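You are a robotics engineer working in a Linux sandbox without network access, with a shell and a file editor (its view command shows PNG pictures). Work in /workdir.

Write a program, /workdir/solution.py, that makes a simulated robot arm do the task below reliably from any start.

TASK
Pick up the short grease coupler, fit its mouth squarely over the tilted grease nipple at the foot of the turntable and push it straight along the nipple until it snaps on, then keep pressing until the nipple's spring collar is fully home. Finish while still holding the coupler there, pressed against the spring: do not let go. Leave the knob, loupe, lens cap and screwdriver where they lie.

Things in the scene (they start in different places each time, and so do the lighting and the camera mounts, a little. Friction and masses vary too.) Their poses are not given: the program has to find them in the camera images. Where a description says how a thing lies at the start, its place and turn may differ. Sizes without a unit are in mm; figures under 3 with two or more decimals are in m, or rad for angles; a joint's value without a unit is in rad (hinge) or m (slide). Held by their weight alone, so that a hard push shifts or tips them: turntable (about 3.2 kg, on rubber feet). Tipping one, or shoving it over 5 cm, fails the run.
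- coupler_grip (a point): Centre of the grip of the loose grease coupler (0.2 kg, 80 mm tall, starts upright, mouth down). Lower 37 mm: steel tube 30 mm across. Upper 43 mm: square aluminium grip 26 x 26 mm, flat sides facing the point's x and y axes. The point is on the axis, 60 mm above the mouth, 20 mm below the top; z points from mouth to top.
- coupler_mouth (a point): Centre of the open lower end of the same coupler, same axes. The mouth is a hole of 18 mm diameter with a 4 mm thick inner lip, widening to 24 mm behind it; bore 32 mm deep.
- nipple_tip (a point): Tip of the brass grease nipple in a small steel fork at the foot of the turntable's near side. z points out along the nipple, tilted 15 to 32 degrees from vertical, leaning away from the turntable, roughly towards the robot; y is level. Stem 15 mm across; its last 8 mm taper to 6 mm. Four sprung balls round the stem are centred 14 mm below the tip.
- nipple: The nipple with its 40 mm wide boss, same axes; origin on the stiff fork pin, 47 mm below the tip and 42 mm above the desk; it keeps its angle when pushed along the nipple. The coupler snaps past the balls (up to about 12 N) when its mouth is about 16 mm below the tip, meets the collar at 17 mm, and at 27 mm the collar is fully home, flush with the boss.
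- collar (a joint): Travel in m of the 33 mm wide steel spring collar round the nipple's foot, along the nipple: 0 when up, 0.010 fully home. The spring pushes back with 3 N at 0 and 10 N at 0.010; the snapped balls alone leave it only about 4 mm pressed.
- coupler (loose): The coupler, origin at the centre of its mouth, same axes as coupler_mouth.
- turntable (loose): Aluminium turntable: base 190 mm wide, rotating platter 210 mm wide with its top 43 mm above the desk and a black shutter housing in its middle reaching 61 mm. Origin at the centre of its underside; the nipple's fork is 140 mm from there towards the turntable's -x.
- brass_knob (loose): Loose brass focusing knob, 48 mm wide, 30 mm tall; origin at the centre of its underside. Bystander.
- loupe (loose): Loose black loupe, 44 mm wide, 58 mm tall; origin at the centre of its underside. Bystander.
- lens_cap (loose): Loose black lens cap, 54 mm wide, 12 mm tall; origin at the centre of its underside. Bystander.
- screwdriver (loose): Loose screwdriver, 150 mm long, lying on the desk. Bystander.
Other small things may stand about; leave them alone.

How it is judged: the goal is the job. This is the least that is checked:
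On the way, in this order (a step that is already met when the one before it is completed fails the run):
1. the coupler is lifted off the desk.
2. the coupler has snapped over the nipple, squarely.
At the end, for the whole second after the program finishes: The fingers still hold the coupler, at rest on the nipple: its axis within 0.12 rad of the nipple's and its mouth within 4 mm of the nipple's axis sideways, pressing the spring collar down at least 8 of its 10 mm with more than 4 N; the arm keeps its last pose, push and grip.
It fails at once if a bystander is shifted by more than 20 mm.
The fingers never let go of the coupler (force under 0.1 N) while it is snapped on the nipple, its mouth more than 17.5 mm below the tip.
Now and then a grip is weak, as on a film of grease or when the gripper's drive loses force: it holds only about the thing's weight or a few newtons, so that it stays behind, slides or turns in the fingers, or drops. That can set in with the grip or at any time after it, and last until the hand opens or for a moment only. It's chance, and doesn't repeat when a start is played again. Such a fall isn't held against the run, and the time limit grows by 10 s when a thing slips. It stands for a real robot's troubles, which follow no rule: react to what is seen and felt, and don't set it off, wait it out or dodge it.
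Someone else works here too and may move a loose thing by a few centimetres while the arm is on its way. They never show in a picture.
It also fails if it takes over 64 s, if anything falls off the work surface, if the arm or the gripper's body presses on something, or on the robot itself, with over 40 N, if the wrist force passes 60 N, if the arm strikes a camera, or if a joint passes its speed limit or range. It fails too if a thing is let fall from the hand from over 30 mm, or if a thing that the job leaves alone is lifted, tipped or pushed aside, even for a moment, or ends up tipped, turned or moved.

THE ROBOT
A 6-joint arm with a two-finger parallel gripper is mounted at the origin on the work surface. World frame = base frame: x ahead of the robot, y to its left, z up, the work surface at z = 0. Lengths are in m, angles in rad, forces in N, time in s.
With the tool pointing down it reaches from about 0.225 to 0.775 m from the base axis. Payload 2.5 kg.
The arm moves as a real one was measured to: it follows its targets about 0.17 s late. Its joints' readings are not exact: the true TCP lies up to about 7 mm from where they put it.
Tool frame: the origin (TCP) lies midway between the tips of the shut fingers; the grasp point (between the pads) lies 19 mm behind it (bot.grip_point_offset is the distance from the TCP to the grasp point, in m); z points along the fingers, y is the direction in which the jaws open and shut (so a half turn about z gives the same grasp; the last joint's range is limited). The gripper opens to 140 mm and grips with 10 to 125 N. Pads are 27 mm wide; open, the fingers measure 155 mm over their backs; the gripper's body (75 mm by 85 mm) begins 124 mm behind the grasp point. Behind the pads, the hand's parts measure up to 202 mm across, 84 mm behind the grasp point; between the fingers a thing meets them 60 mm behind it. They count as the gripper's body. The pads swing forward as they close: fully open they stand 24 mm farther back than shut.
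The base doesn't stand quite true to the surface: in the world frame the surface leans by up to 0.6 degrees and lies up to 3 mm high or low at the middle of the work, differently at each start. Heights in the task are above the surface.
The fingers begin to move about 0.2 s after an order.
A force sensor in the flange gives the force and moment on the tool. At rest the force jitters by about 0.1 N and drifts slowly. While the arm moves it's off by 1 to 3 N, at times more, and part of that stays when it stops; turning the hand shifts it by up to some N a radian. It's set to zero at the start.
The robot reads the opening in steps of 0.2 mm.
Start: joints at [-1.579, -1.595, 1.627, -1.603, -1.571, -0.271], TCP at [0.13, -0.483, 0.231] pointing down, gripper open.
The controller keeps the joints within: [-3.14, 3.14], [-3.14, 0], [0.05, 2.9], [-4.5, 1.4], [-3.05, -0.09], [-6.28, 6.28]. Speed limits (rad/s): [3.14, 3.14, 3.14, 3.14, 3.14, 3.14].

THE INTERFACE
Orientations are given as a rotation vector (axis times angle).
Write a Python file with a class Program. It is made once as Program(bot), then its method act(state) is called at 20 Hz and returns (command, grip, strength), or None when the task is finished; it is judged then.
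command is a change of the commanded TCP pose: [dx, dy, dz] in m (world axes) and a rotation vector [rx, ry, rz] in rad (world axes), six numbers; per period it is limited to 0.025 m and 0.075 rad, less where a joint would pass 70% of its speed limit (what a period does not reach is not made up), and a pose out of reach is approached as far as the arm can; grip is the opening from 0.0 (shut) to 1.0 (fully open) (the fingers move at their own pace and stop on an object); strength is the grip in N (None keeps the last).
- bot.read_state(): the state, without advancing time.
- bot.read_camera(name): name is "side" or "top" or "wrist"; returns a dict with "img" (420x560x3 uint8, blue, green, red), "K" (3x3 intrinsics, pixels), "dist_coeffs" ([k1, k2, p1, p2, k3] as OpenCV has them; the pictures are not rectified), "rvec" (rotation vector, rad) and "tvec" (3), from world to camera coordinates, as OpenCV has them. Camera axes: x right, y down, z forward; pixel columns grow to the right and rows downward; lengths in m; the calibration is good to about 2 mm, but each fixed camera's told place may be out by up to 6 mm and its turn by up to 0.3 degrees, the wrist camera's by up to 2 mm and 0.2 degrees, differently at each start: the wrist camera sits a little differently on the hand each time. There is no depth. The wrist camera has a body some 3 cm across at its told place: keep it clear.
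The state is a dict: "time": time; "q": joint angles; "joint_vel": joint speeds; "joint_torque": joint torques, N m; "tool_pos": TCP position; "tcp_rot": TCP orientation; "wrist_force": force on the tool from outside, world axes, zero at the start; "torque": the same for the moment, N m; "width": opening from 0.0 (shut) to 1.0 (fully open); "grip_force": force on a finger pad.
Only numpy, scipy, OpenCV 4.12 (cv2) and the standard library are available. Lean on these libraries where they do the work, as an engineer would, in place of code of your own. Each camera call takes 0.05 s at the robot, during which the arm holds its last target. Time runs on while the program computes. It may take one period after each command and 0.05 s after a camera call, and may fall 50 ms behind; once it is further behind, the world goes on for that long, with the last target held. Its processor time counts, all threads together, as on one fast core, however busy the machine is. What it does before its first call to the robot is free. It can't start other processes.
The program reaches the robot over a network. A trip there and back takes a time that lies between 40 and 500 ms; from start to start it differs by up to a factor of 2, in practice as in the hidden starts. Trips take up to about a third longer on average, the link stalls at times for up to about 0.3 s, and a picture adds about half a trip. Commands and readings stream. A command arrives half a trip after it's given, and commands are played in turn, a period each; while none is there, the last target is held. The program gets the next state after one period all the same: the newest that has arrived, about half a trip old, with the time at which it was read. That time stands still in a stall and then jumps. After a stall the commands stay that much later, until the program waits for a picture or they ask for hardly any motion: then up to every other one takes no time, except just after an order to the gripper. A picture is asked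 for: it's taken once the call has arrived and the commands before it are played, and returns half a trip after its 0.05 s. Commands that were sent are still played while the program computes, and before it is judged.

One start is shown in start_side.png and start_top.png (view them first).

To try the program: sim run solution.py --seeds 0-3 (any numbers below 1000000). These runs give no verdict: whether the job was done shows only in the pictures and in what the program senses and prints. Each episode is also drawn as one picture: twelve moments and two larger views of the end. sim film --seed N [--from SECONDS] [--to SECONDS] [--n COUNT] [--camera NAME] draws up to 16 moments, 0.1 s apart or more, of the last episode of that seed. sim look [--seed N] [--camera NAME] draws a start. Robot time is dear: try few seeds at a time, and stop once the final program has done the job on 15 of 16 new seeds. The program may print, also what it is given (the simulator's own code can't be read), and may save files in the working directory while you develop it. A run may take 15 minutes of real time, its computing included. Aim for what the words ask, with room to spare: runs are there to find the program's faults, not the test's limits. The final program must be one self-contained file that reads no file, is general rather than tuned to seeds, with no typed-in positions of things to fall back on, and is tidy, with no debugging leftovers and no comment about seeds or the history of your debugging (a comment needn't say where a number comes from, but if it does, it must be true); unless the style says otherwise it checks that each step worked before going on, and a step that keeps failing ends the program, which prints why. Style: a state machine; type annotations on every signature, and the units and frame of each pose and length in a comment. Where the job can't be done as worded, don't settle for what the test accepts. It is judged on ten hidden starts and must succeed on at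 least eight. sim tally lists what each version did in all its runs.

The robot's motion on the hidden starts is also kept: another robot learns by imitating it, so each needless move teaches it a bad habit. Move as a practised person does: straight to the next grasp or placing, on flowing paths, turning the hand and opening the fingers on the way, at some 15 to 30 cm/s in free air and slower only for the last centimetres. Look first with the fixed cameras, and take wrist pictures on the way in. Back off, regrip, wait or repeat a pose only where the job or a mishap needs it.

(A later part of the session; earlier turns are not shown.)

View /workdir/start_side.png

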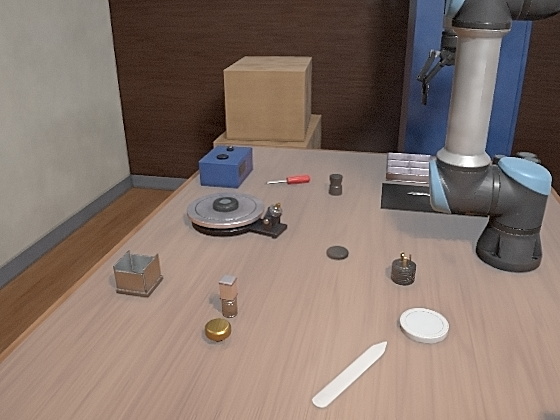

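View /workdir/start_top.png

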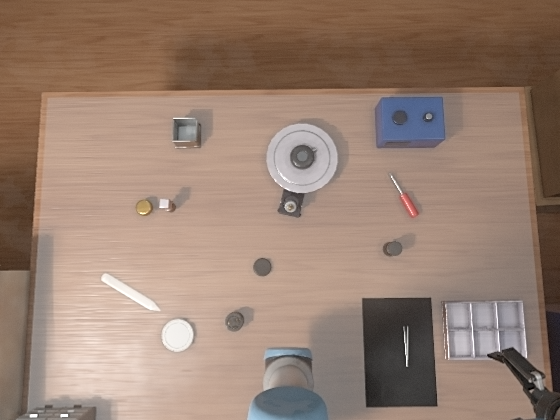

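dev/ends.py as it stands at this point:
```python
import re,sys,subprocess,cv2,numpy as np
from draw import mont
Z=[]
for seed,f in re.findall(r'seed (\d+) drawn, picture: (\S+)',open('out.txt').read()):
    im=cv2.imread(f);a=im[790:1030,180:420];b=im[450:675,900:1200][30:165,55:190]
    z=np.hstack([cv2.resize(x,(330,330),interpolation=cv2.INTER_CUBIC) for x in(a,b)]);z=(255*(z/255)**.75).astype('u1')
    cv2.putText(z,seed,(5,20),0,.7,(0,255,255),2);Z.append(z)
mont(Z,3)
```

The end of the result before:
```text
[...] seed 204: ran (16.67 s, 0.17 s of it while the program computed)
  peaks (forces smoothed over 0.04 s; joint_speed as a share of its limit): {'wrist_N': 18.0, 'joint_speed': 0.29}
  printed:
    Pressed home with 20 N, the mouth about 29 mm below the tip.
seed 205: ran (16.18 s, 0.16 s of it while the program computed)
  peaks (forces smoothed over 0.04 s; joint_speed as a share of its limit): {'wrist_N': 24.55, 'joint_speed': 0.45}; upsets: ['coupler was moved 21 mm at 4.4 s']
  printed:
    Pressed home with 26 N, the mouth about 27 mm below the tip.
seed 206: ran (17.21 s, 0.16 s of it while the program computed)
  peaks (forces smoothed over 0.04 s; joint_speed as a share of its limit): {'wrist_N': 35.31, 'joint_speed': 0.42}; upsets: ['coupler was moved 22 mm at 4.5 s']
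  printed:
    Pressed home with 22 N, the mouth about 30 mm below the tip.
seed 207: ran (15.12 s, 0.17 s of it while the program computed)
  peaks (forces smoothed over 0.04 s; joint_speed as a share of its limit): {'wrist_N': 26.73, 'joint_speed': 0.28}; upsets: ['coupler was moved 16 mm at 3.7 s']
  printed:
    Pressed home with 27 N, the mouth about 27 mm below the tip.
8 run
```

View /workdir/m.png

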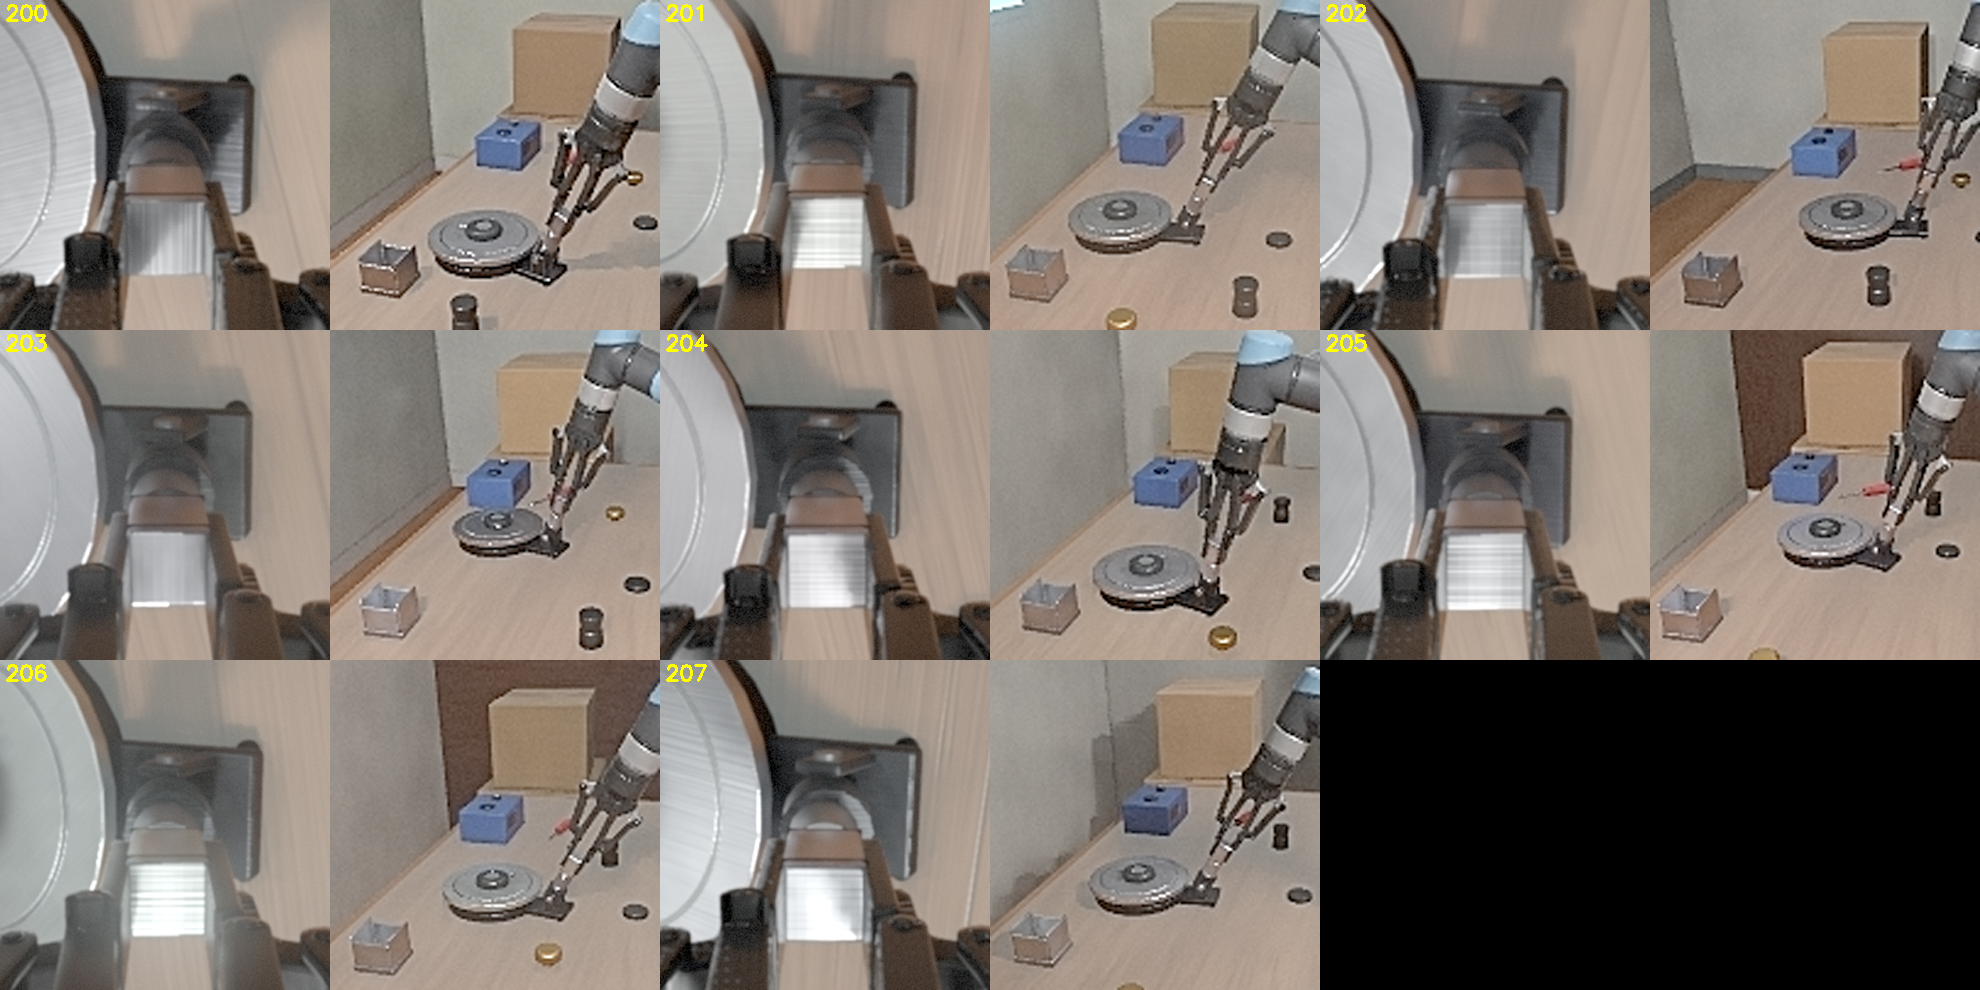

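```bash
cd /workdir; sim film --seed 206 --from 5.2 --to 12 --n 16 --camera wrist; cp $(ls -t pics/* | head -1) m2.png; sim run solution.py --seeds 208-215 | tee out.txt | grep -v drawn; python3 dev/ends.py
```

View /workdir/m.png

View /workdir/m2.png

```text
picture: /workdir/pics/part_3_206.png
seed 208: ran (16.82 s, 0.17 s of it while the program computed)
  peaks (forces smoothed over 0.04 s; joint_speed as a share of its limit): {'wrist_N': 31.26, 'joint_speed': 0.28}
  printed:
    6.6 s: the grip gave way while carrying.
    Pressed home with 23 N, the mouth about 26 mm below the tip.
seed 209: ran (17.04 s, 0.18 s of it while the program computed)
  peaks (forces smoothed over 0.04 s; joint_speed as a share of its limit): {'wrist_N': 20.13, 'joint_speed': 0.31}
  printed:
    Pressed home with 22 N, the mouth about 30 mm below the tip.
seed 210: ran (16.04 s, 0.17 s of it while the program computed)
  peaks (forces smoothed over 0.04 s; joint_speed as a share of its limit): {'wrist_N': 45.62, 'joint_speed': 0.28}; upsets: ['coupler was moved 23 mm at 4.3 s']
  printed:
    Pressed home with 21 N, the mouth about 26 mm below the tip.
seed 211: ran (17.7 s, 0.17 s of it while the program computed)
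  peaks (forces smoothed over 0.04 s; joint_speed as a share of its limit): {'wrist_N': 20.79, 'joint_speed': 0.36}; upsets: ['coupler was moved 22 mm at 4.6 s']
  printed:
    Pressed home with 23 N, the mouth about 28 mm below the tip.
seed 212: ran (13.98 s, 0.17 s of it while the program computed)
  peaks (forces smoothed over 0.04 s; joint_speed as a share of its limit): {'wrist_N': 18.48, 'joint_speed': 0.24}
  printed:
    Pressed home with 19 N, the mouth about 27 mm below the tip.
seed 213: ran (14.59 s, 0.17 s of it while the program computed)
  peaks (forces smoothed over 0.04 s; joint_speed as a share of its limit): {'wrist_N': 21.56, 'joint_speed': 0.34}
  printed:
    Pressed home with 23 N, the mouth about 27 mm below the tip.
seed 214: ran (18.33 s, 0.43 s of it while the program computed)
  peaks (forces smoothed over 0.04 s; joint_speed as a share of its limit): {'wrist_N': 24.58, 'joint_speed': 0.41}; upsets: ['coupler was moved 24 mm at 4.1 s']
  printed:
    The coupler slid about 8 mm during the push.
    Pressed home with 24 N, the mouth about 28 mm below the tip.
seed 215: ran (15.12 s, 0.16 s of it while the program computed)
  peaks (forces smoothed over 0.04 s; joint_speed as a share of its limit): {'wrist_N': 20.61, 'joint_speed': 0.25}; upsets: ['coupler was moved 25 mm at 3.5 s']
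  printed:
    Pressed home with 22 N, the mouth about 26 mm below the tip.
8 run
```

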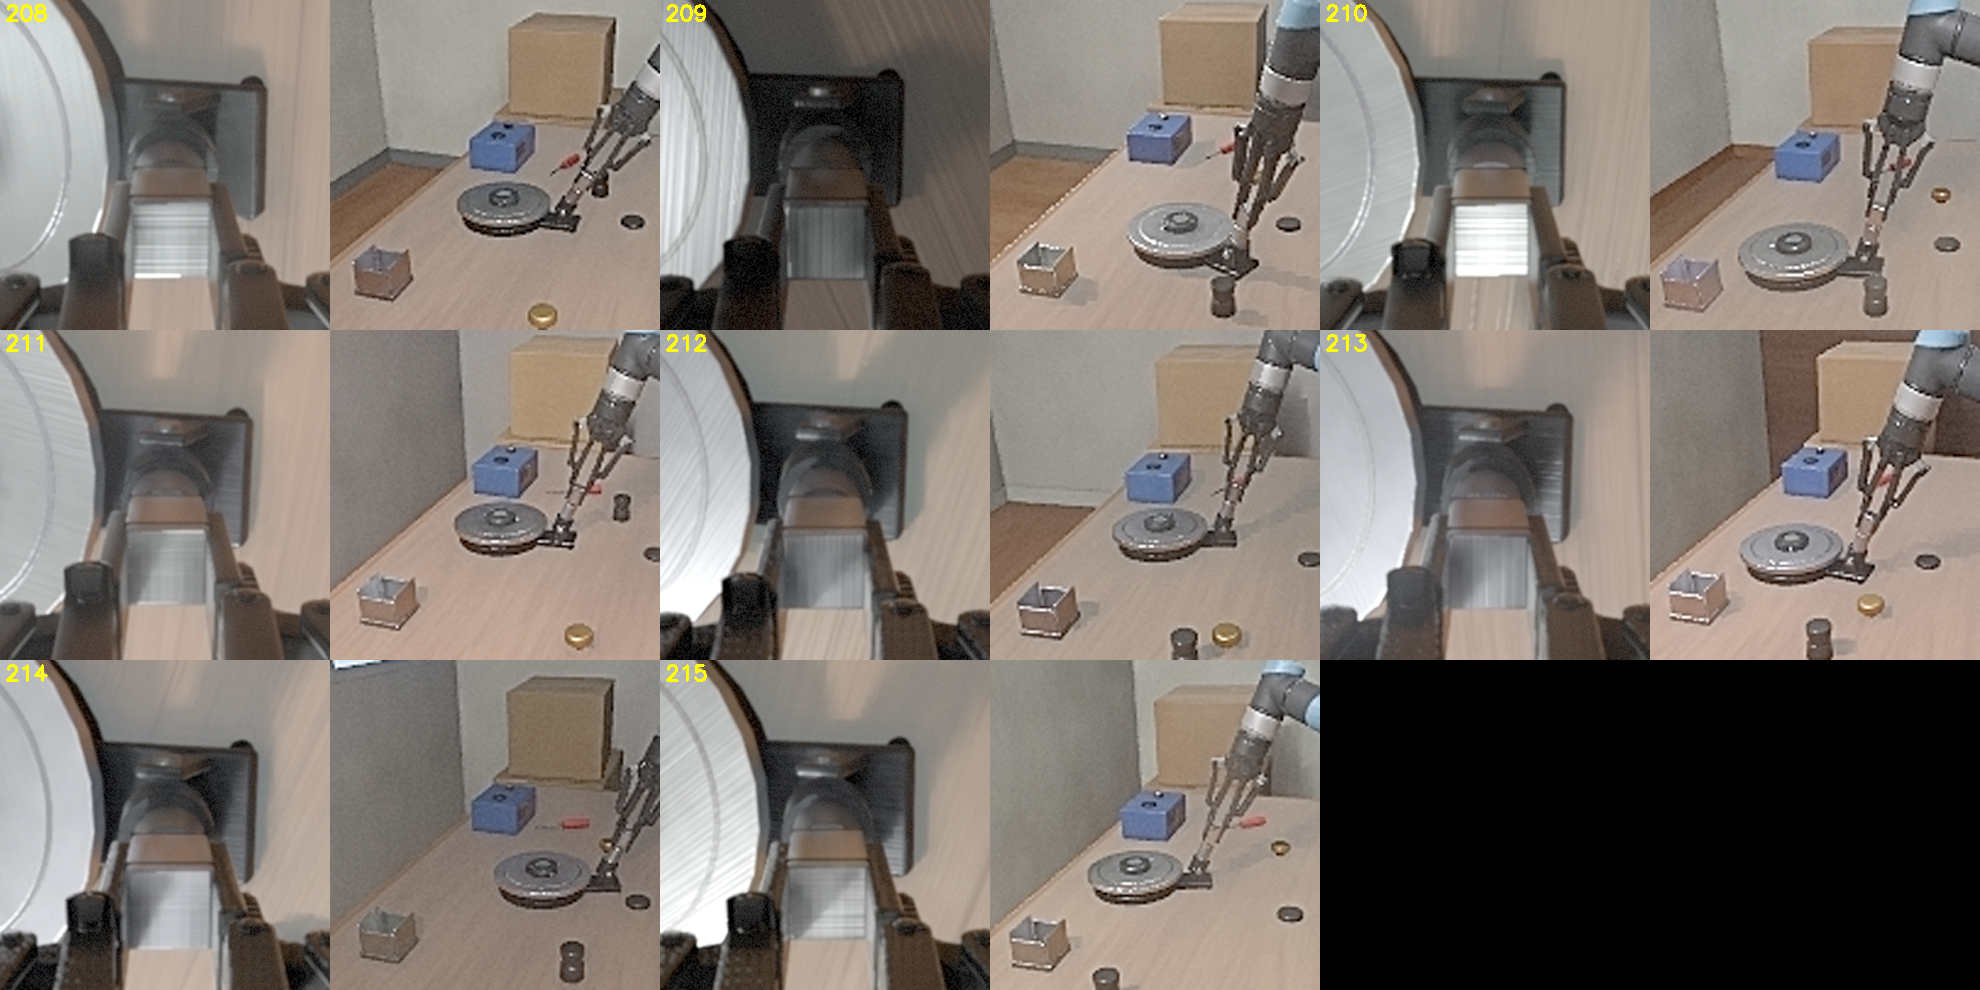

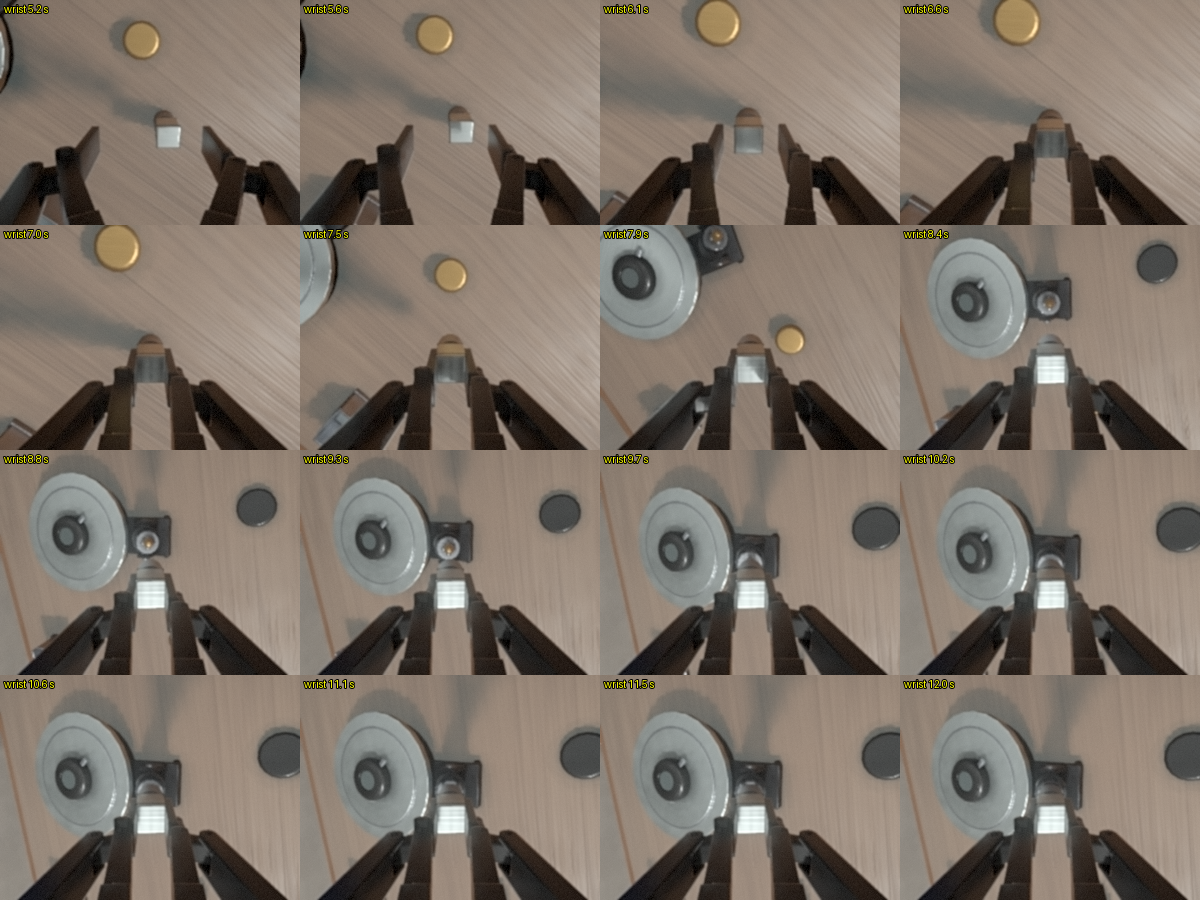

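```bash
cd /workdir; python3 - <<'E'
import pickle,glob,numpy as np
for f in sorted(glob.glob('data/r*.pkl')):
    P,L,d=pickle.load(open(f,'rb'))
    i=next(i for i,l in enumerate(L) if l[0]['grip_force']>1)
    F=np.array([np.linalg.norm(l[0]['wrist_force']) for l in L]);p=[F[j] for j,l in enumerate(L) if l[2]=='PUSH']
    print(f[5:11],'close: peak %.0f, still to descend %.1f mm'%(F[i-2:i+6].max(),1e3*(L[i-1][0]['tool_pos'][2]-L[i-1][1][2])),'| push peak %.0f end %.0f'%(max(p),p[-1]) if p else '')
E
sim tally | tail -15; grep -n -i -E "debug|seed|pickle|open\(" solution.py; sim film --seed 210 --from 5.4 --to 7.0 --n 16 --camera wrist; cp $(ls -t pics/* | head -1) m2.png
```

View /workdir/m2.png

```text
r00903 close: peak 10, still to descend 0.3 mm | push peak 21 end 21
r02347 close: peak 5, still to descend 0.2 mm | push peak 26 end 25
r03027 close: peak 10, still to descend 0.2 mm | push peak 26 end 25
r10041 close: peak 5, still to descend 0.3 mm | push peak 22 end 22
r14146 close: peak 20, still to descend 0.2 mm | push peak 30 end 23
r15681 close: peak 5, still to descend 0.3 mm | push peak 22 end 22
r17057 close: peak 7, still to descend 0.2 mm 
r20117 close: peak 6, still to descend 0.2 mm | push peak 21 end 21
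r22556 close: peak 7, still to descend 0.2 mm | push peak 19 end 18
r24531 close: peak 5, still to descend 0.2 mm | push peak 51 end 25
r28367 close: peak 15, still to descend 0.2 mm | push peak 23 end 23
r29526 close: peak 6, still to descend 0.2 mm | push peak 30 end 30
r33293 close: peak 7, still to descend 0.1 mm | push peak 24 end 24
r46743 close: peak 6, still to descend 0.3 mm | push peak 18 end 18
r48827 close: peak 6, still to descend 0.2 mm | push peak 26 end 26
r57642 close: peak 7, still to descend 0.2 mm | push peak 23 end 23
r68744 close: peak 26, still to descend 0.2 mm | push peak 24 end 24
r69258 close: peak 17, still to descend 0.2 mm 
r84004 close: peak 6, still to descend 0.2 mm | push peak 25 end 24
r96151 close: peak 6, still to descend 0.2 mm | push peak 23 end 22
versions 1-6: 21 runs
version 7, dev/run.py: 1 runs, on seeds 13; peak wrist force 20 N, highest fall 0 mm, largest shift of a thing to be left alone 0 mm
version 8, dev/run.py: 1 runs, on seeds 14; peak wrist force 23 N, highest fall 0 mm, largest shift of a thing to be left alone 0 mm
version 9, dev/run.py: 1 runs, on seeds 6; peak wrist force 63 N, highest fall 68 mm, largest shift of a thing to be left alone 0 mm
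version 10, dev/run.py: 1 runs, on seeds 15; peak wrist force 24 N, highest fall 0 mm, largest shift of a thing to be left alone 0 mm
version 11, dev/run.py: 1 runs, on seeds 16; peak wrist force 29 N, highest fall 0 mm, largest shift of a thing to be left alone 0 mm
version 12, dev/run.py: 1 runs, on seeds 17; peak wrist force 21 N, highest fall 0 mm, largest shift of a thing to be left alone 0 mm
version 13, dev/run.py: 1 runs, on seeds 18; peak wrist force 49 N, highest fall 0 mm, largest shift of a thing to be left alone 0 mm
version 14, dev/run.py: 1 runs, on seeds 6; peak wrist force 17 N, highest fall 67 mm, largest shift of a thing to be left alone 0 mm
version 15, dev/run.py: 2 runs, on seeds 19-20; peak wrist force 60 N, highest fall 87 mm, largest shift of a thing to be left alone 0 mm
version 16, dev/run.py: 2 runs, on seeds 19-20; peak wrist force 26 N, highest fall 96 mm, largest shift of a thing to be left alone 0 mm
version 17, solution.py: 8 runs, on seeds 100-107; peak wrist force 31 N, highest fall 0 mm, largest shift of a thing to be left alone 0 mm
version 18, solution.py as it stands: 16 runs, on seeds 200-215; peak wrist force 46 N, highest fall 0 mm, largest shift of a thing to be left alone 2 mm
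picture: /workdir/pics/part_4_210.png
```

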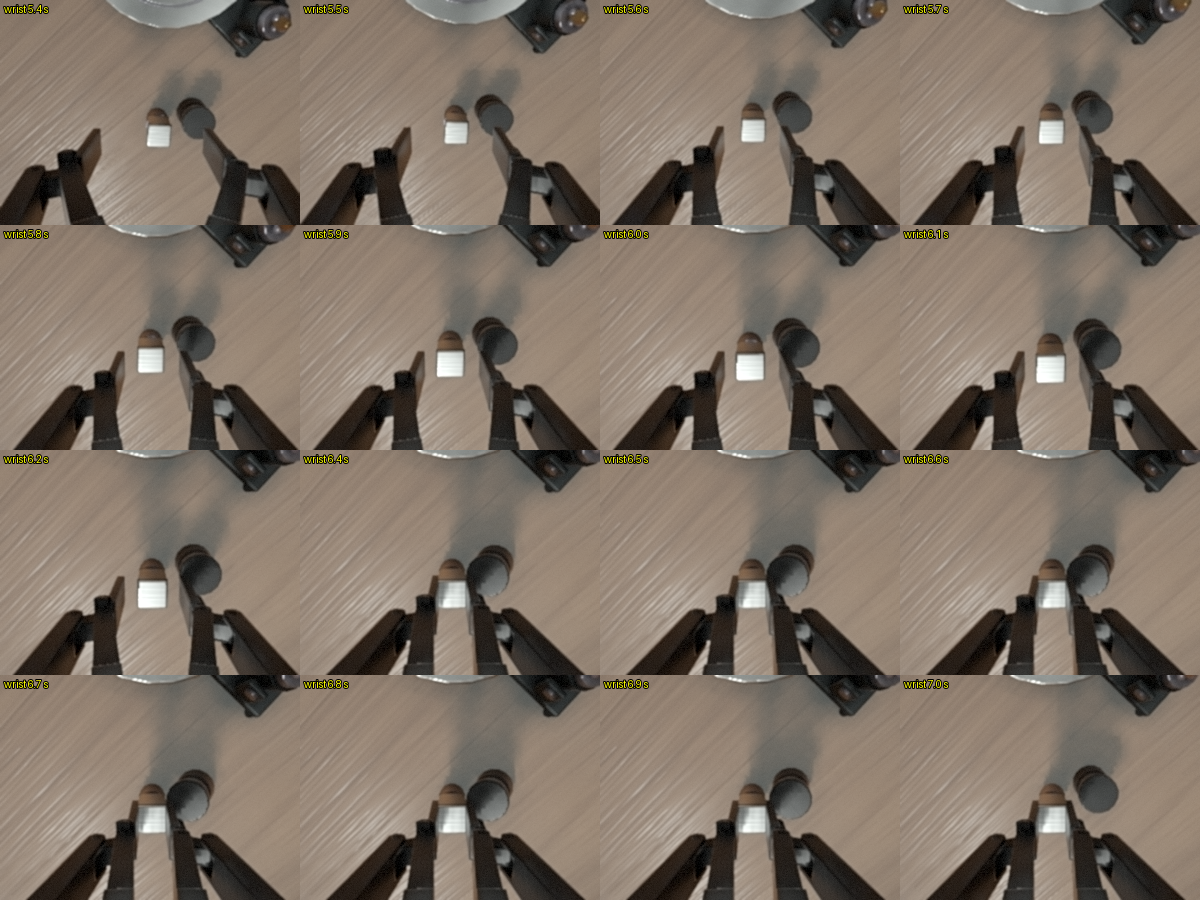

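```bash
cd /workdir; mkdir -p data/g; for s in $(seq 200 215); do f=$(sim film --seed $s --from 3.2 --to 6.7 --n 8 --camera wrist | awk '{print $2}'); cp $f data/g/$s.png; done; python3 - <<'E'
import cv2,numpy as np
R=[]
for s in range(200,216):
    im=cv2.imread(f'data/g/{s}.png');h=im.shape[0]//2;r=cv2.resize(np.hstack([im[:h],im[h:2*h]]),(1920,180),interpolation=cv2.INTER_AREA)
    cv2.putText(r,str(s),(3,40),0,.7,(0,255,255),2);R.append(r)
cv2.imwrite('m.png',np.vstack(R[:8]));cv2.imwrite('m2.png',np.vstack(R[8:]))
E
```

View /workdir/m.png

View /workdir/m2.png

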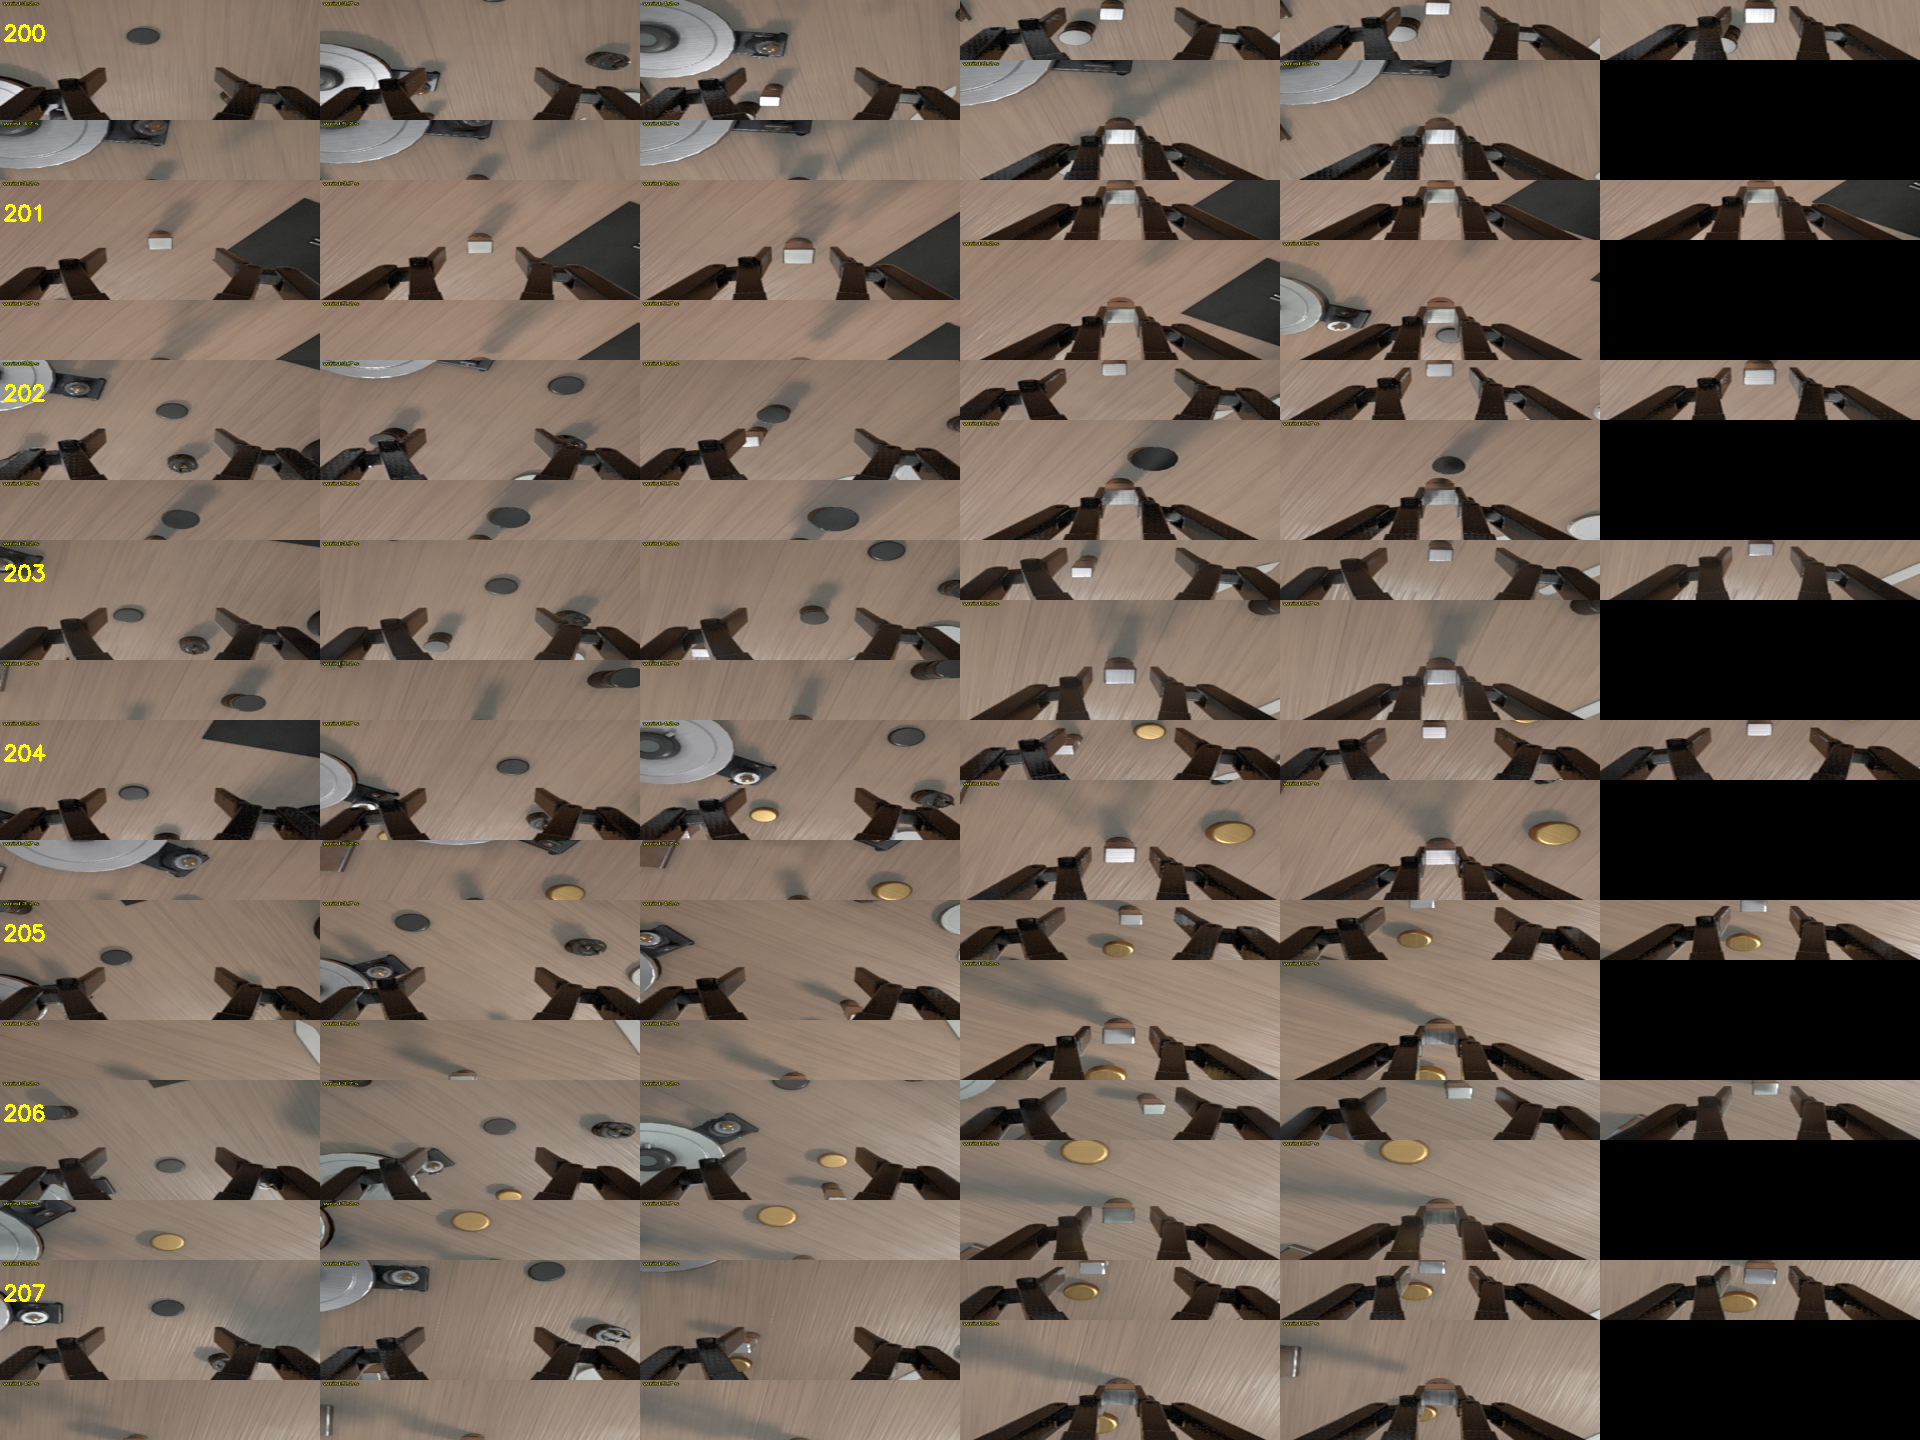

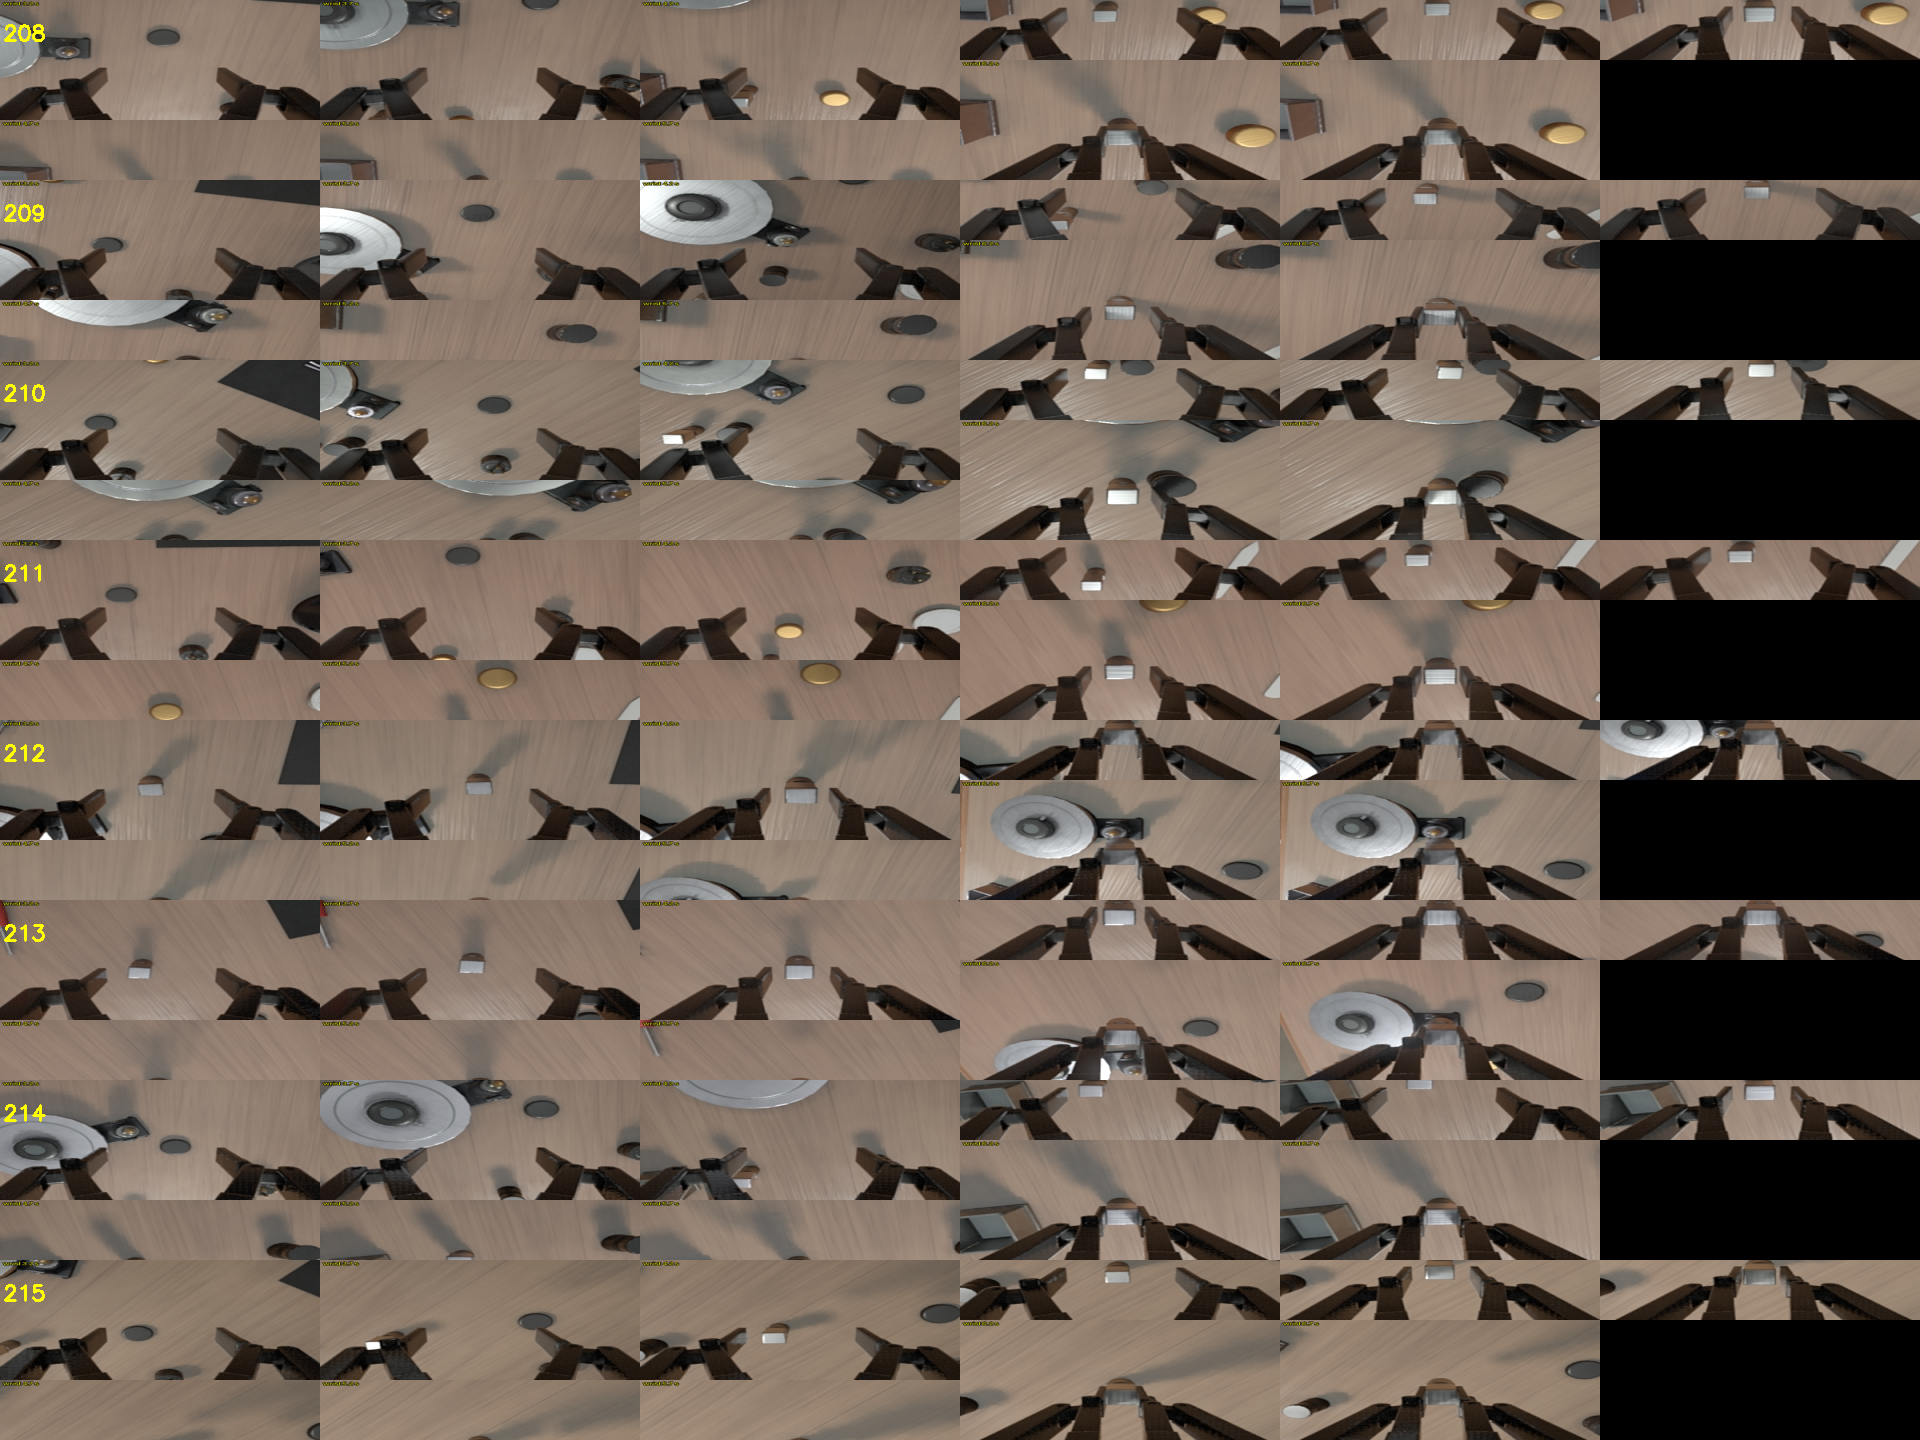

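```bash
cd /workdir; cp $(sim film --seed 200 --from 5.2 --to 7.0 --n 12 --camera wrist | awk '{print $2}') m.png; cp $(sim film --seed 200 --from 5.6 --to 6.5 --n 4 --camera side | awk '{print $2}') m2.png
```

View /workdir/m.png

View /workdir/m2.png

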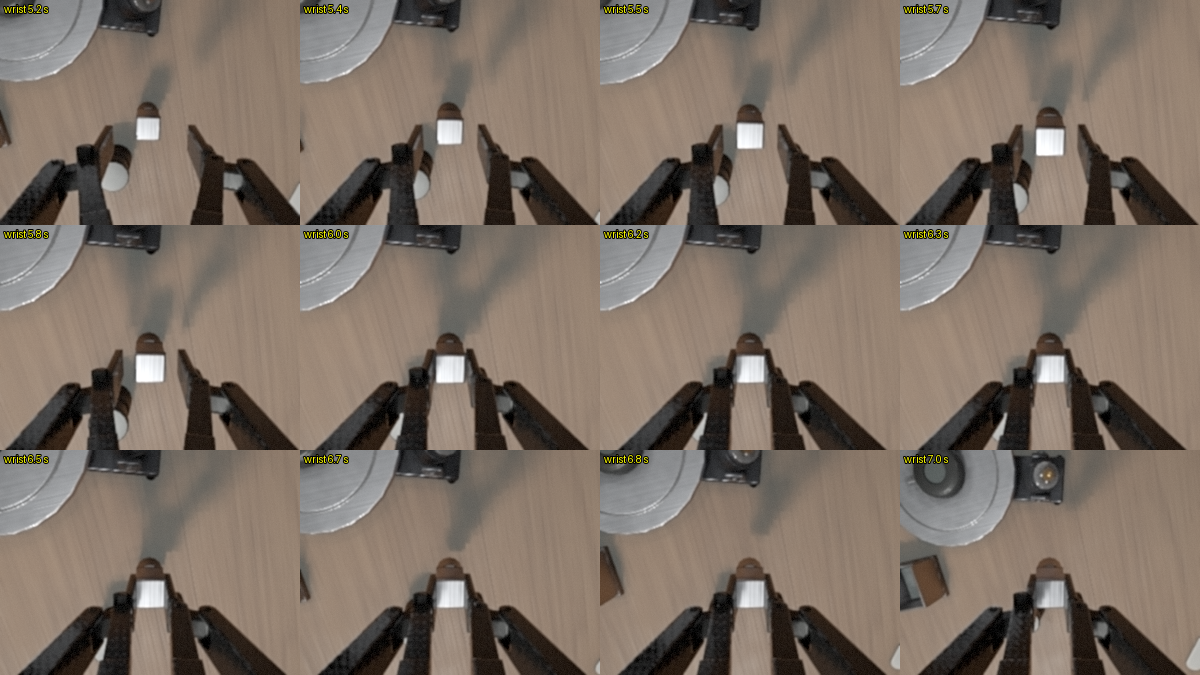

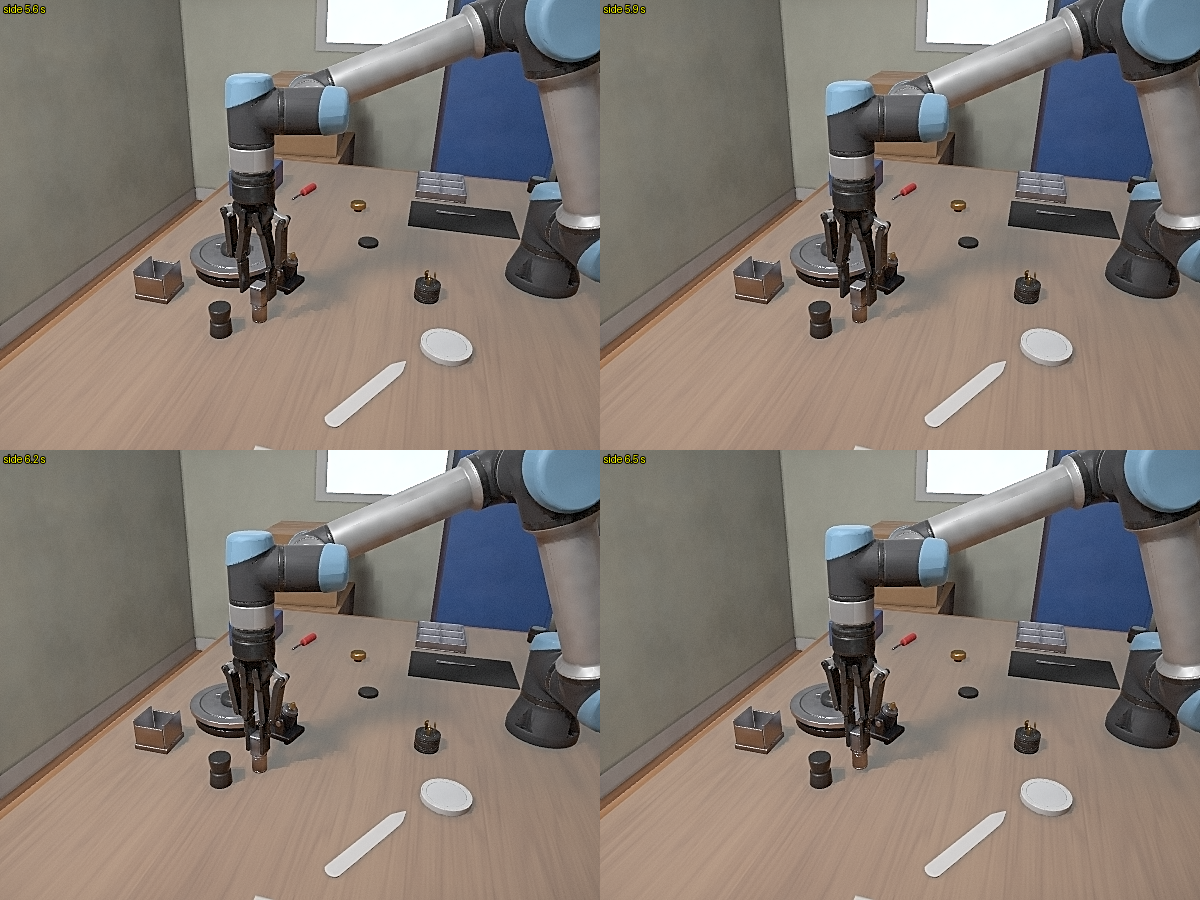

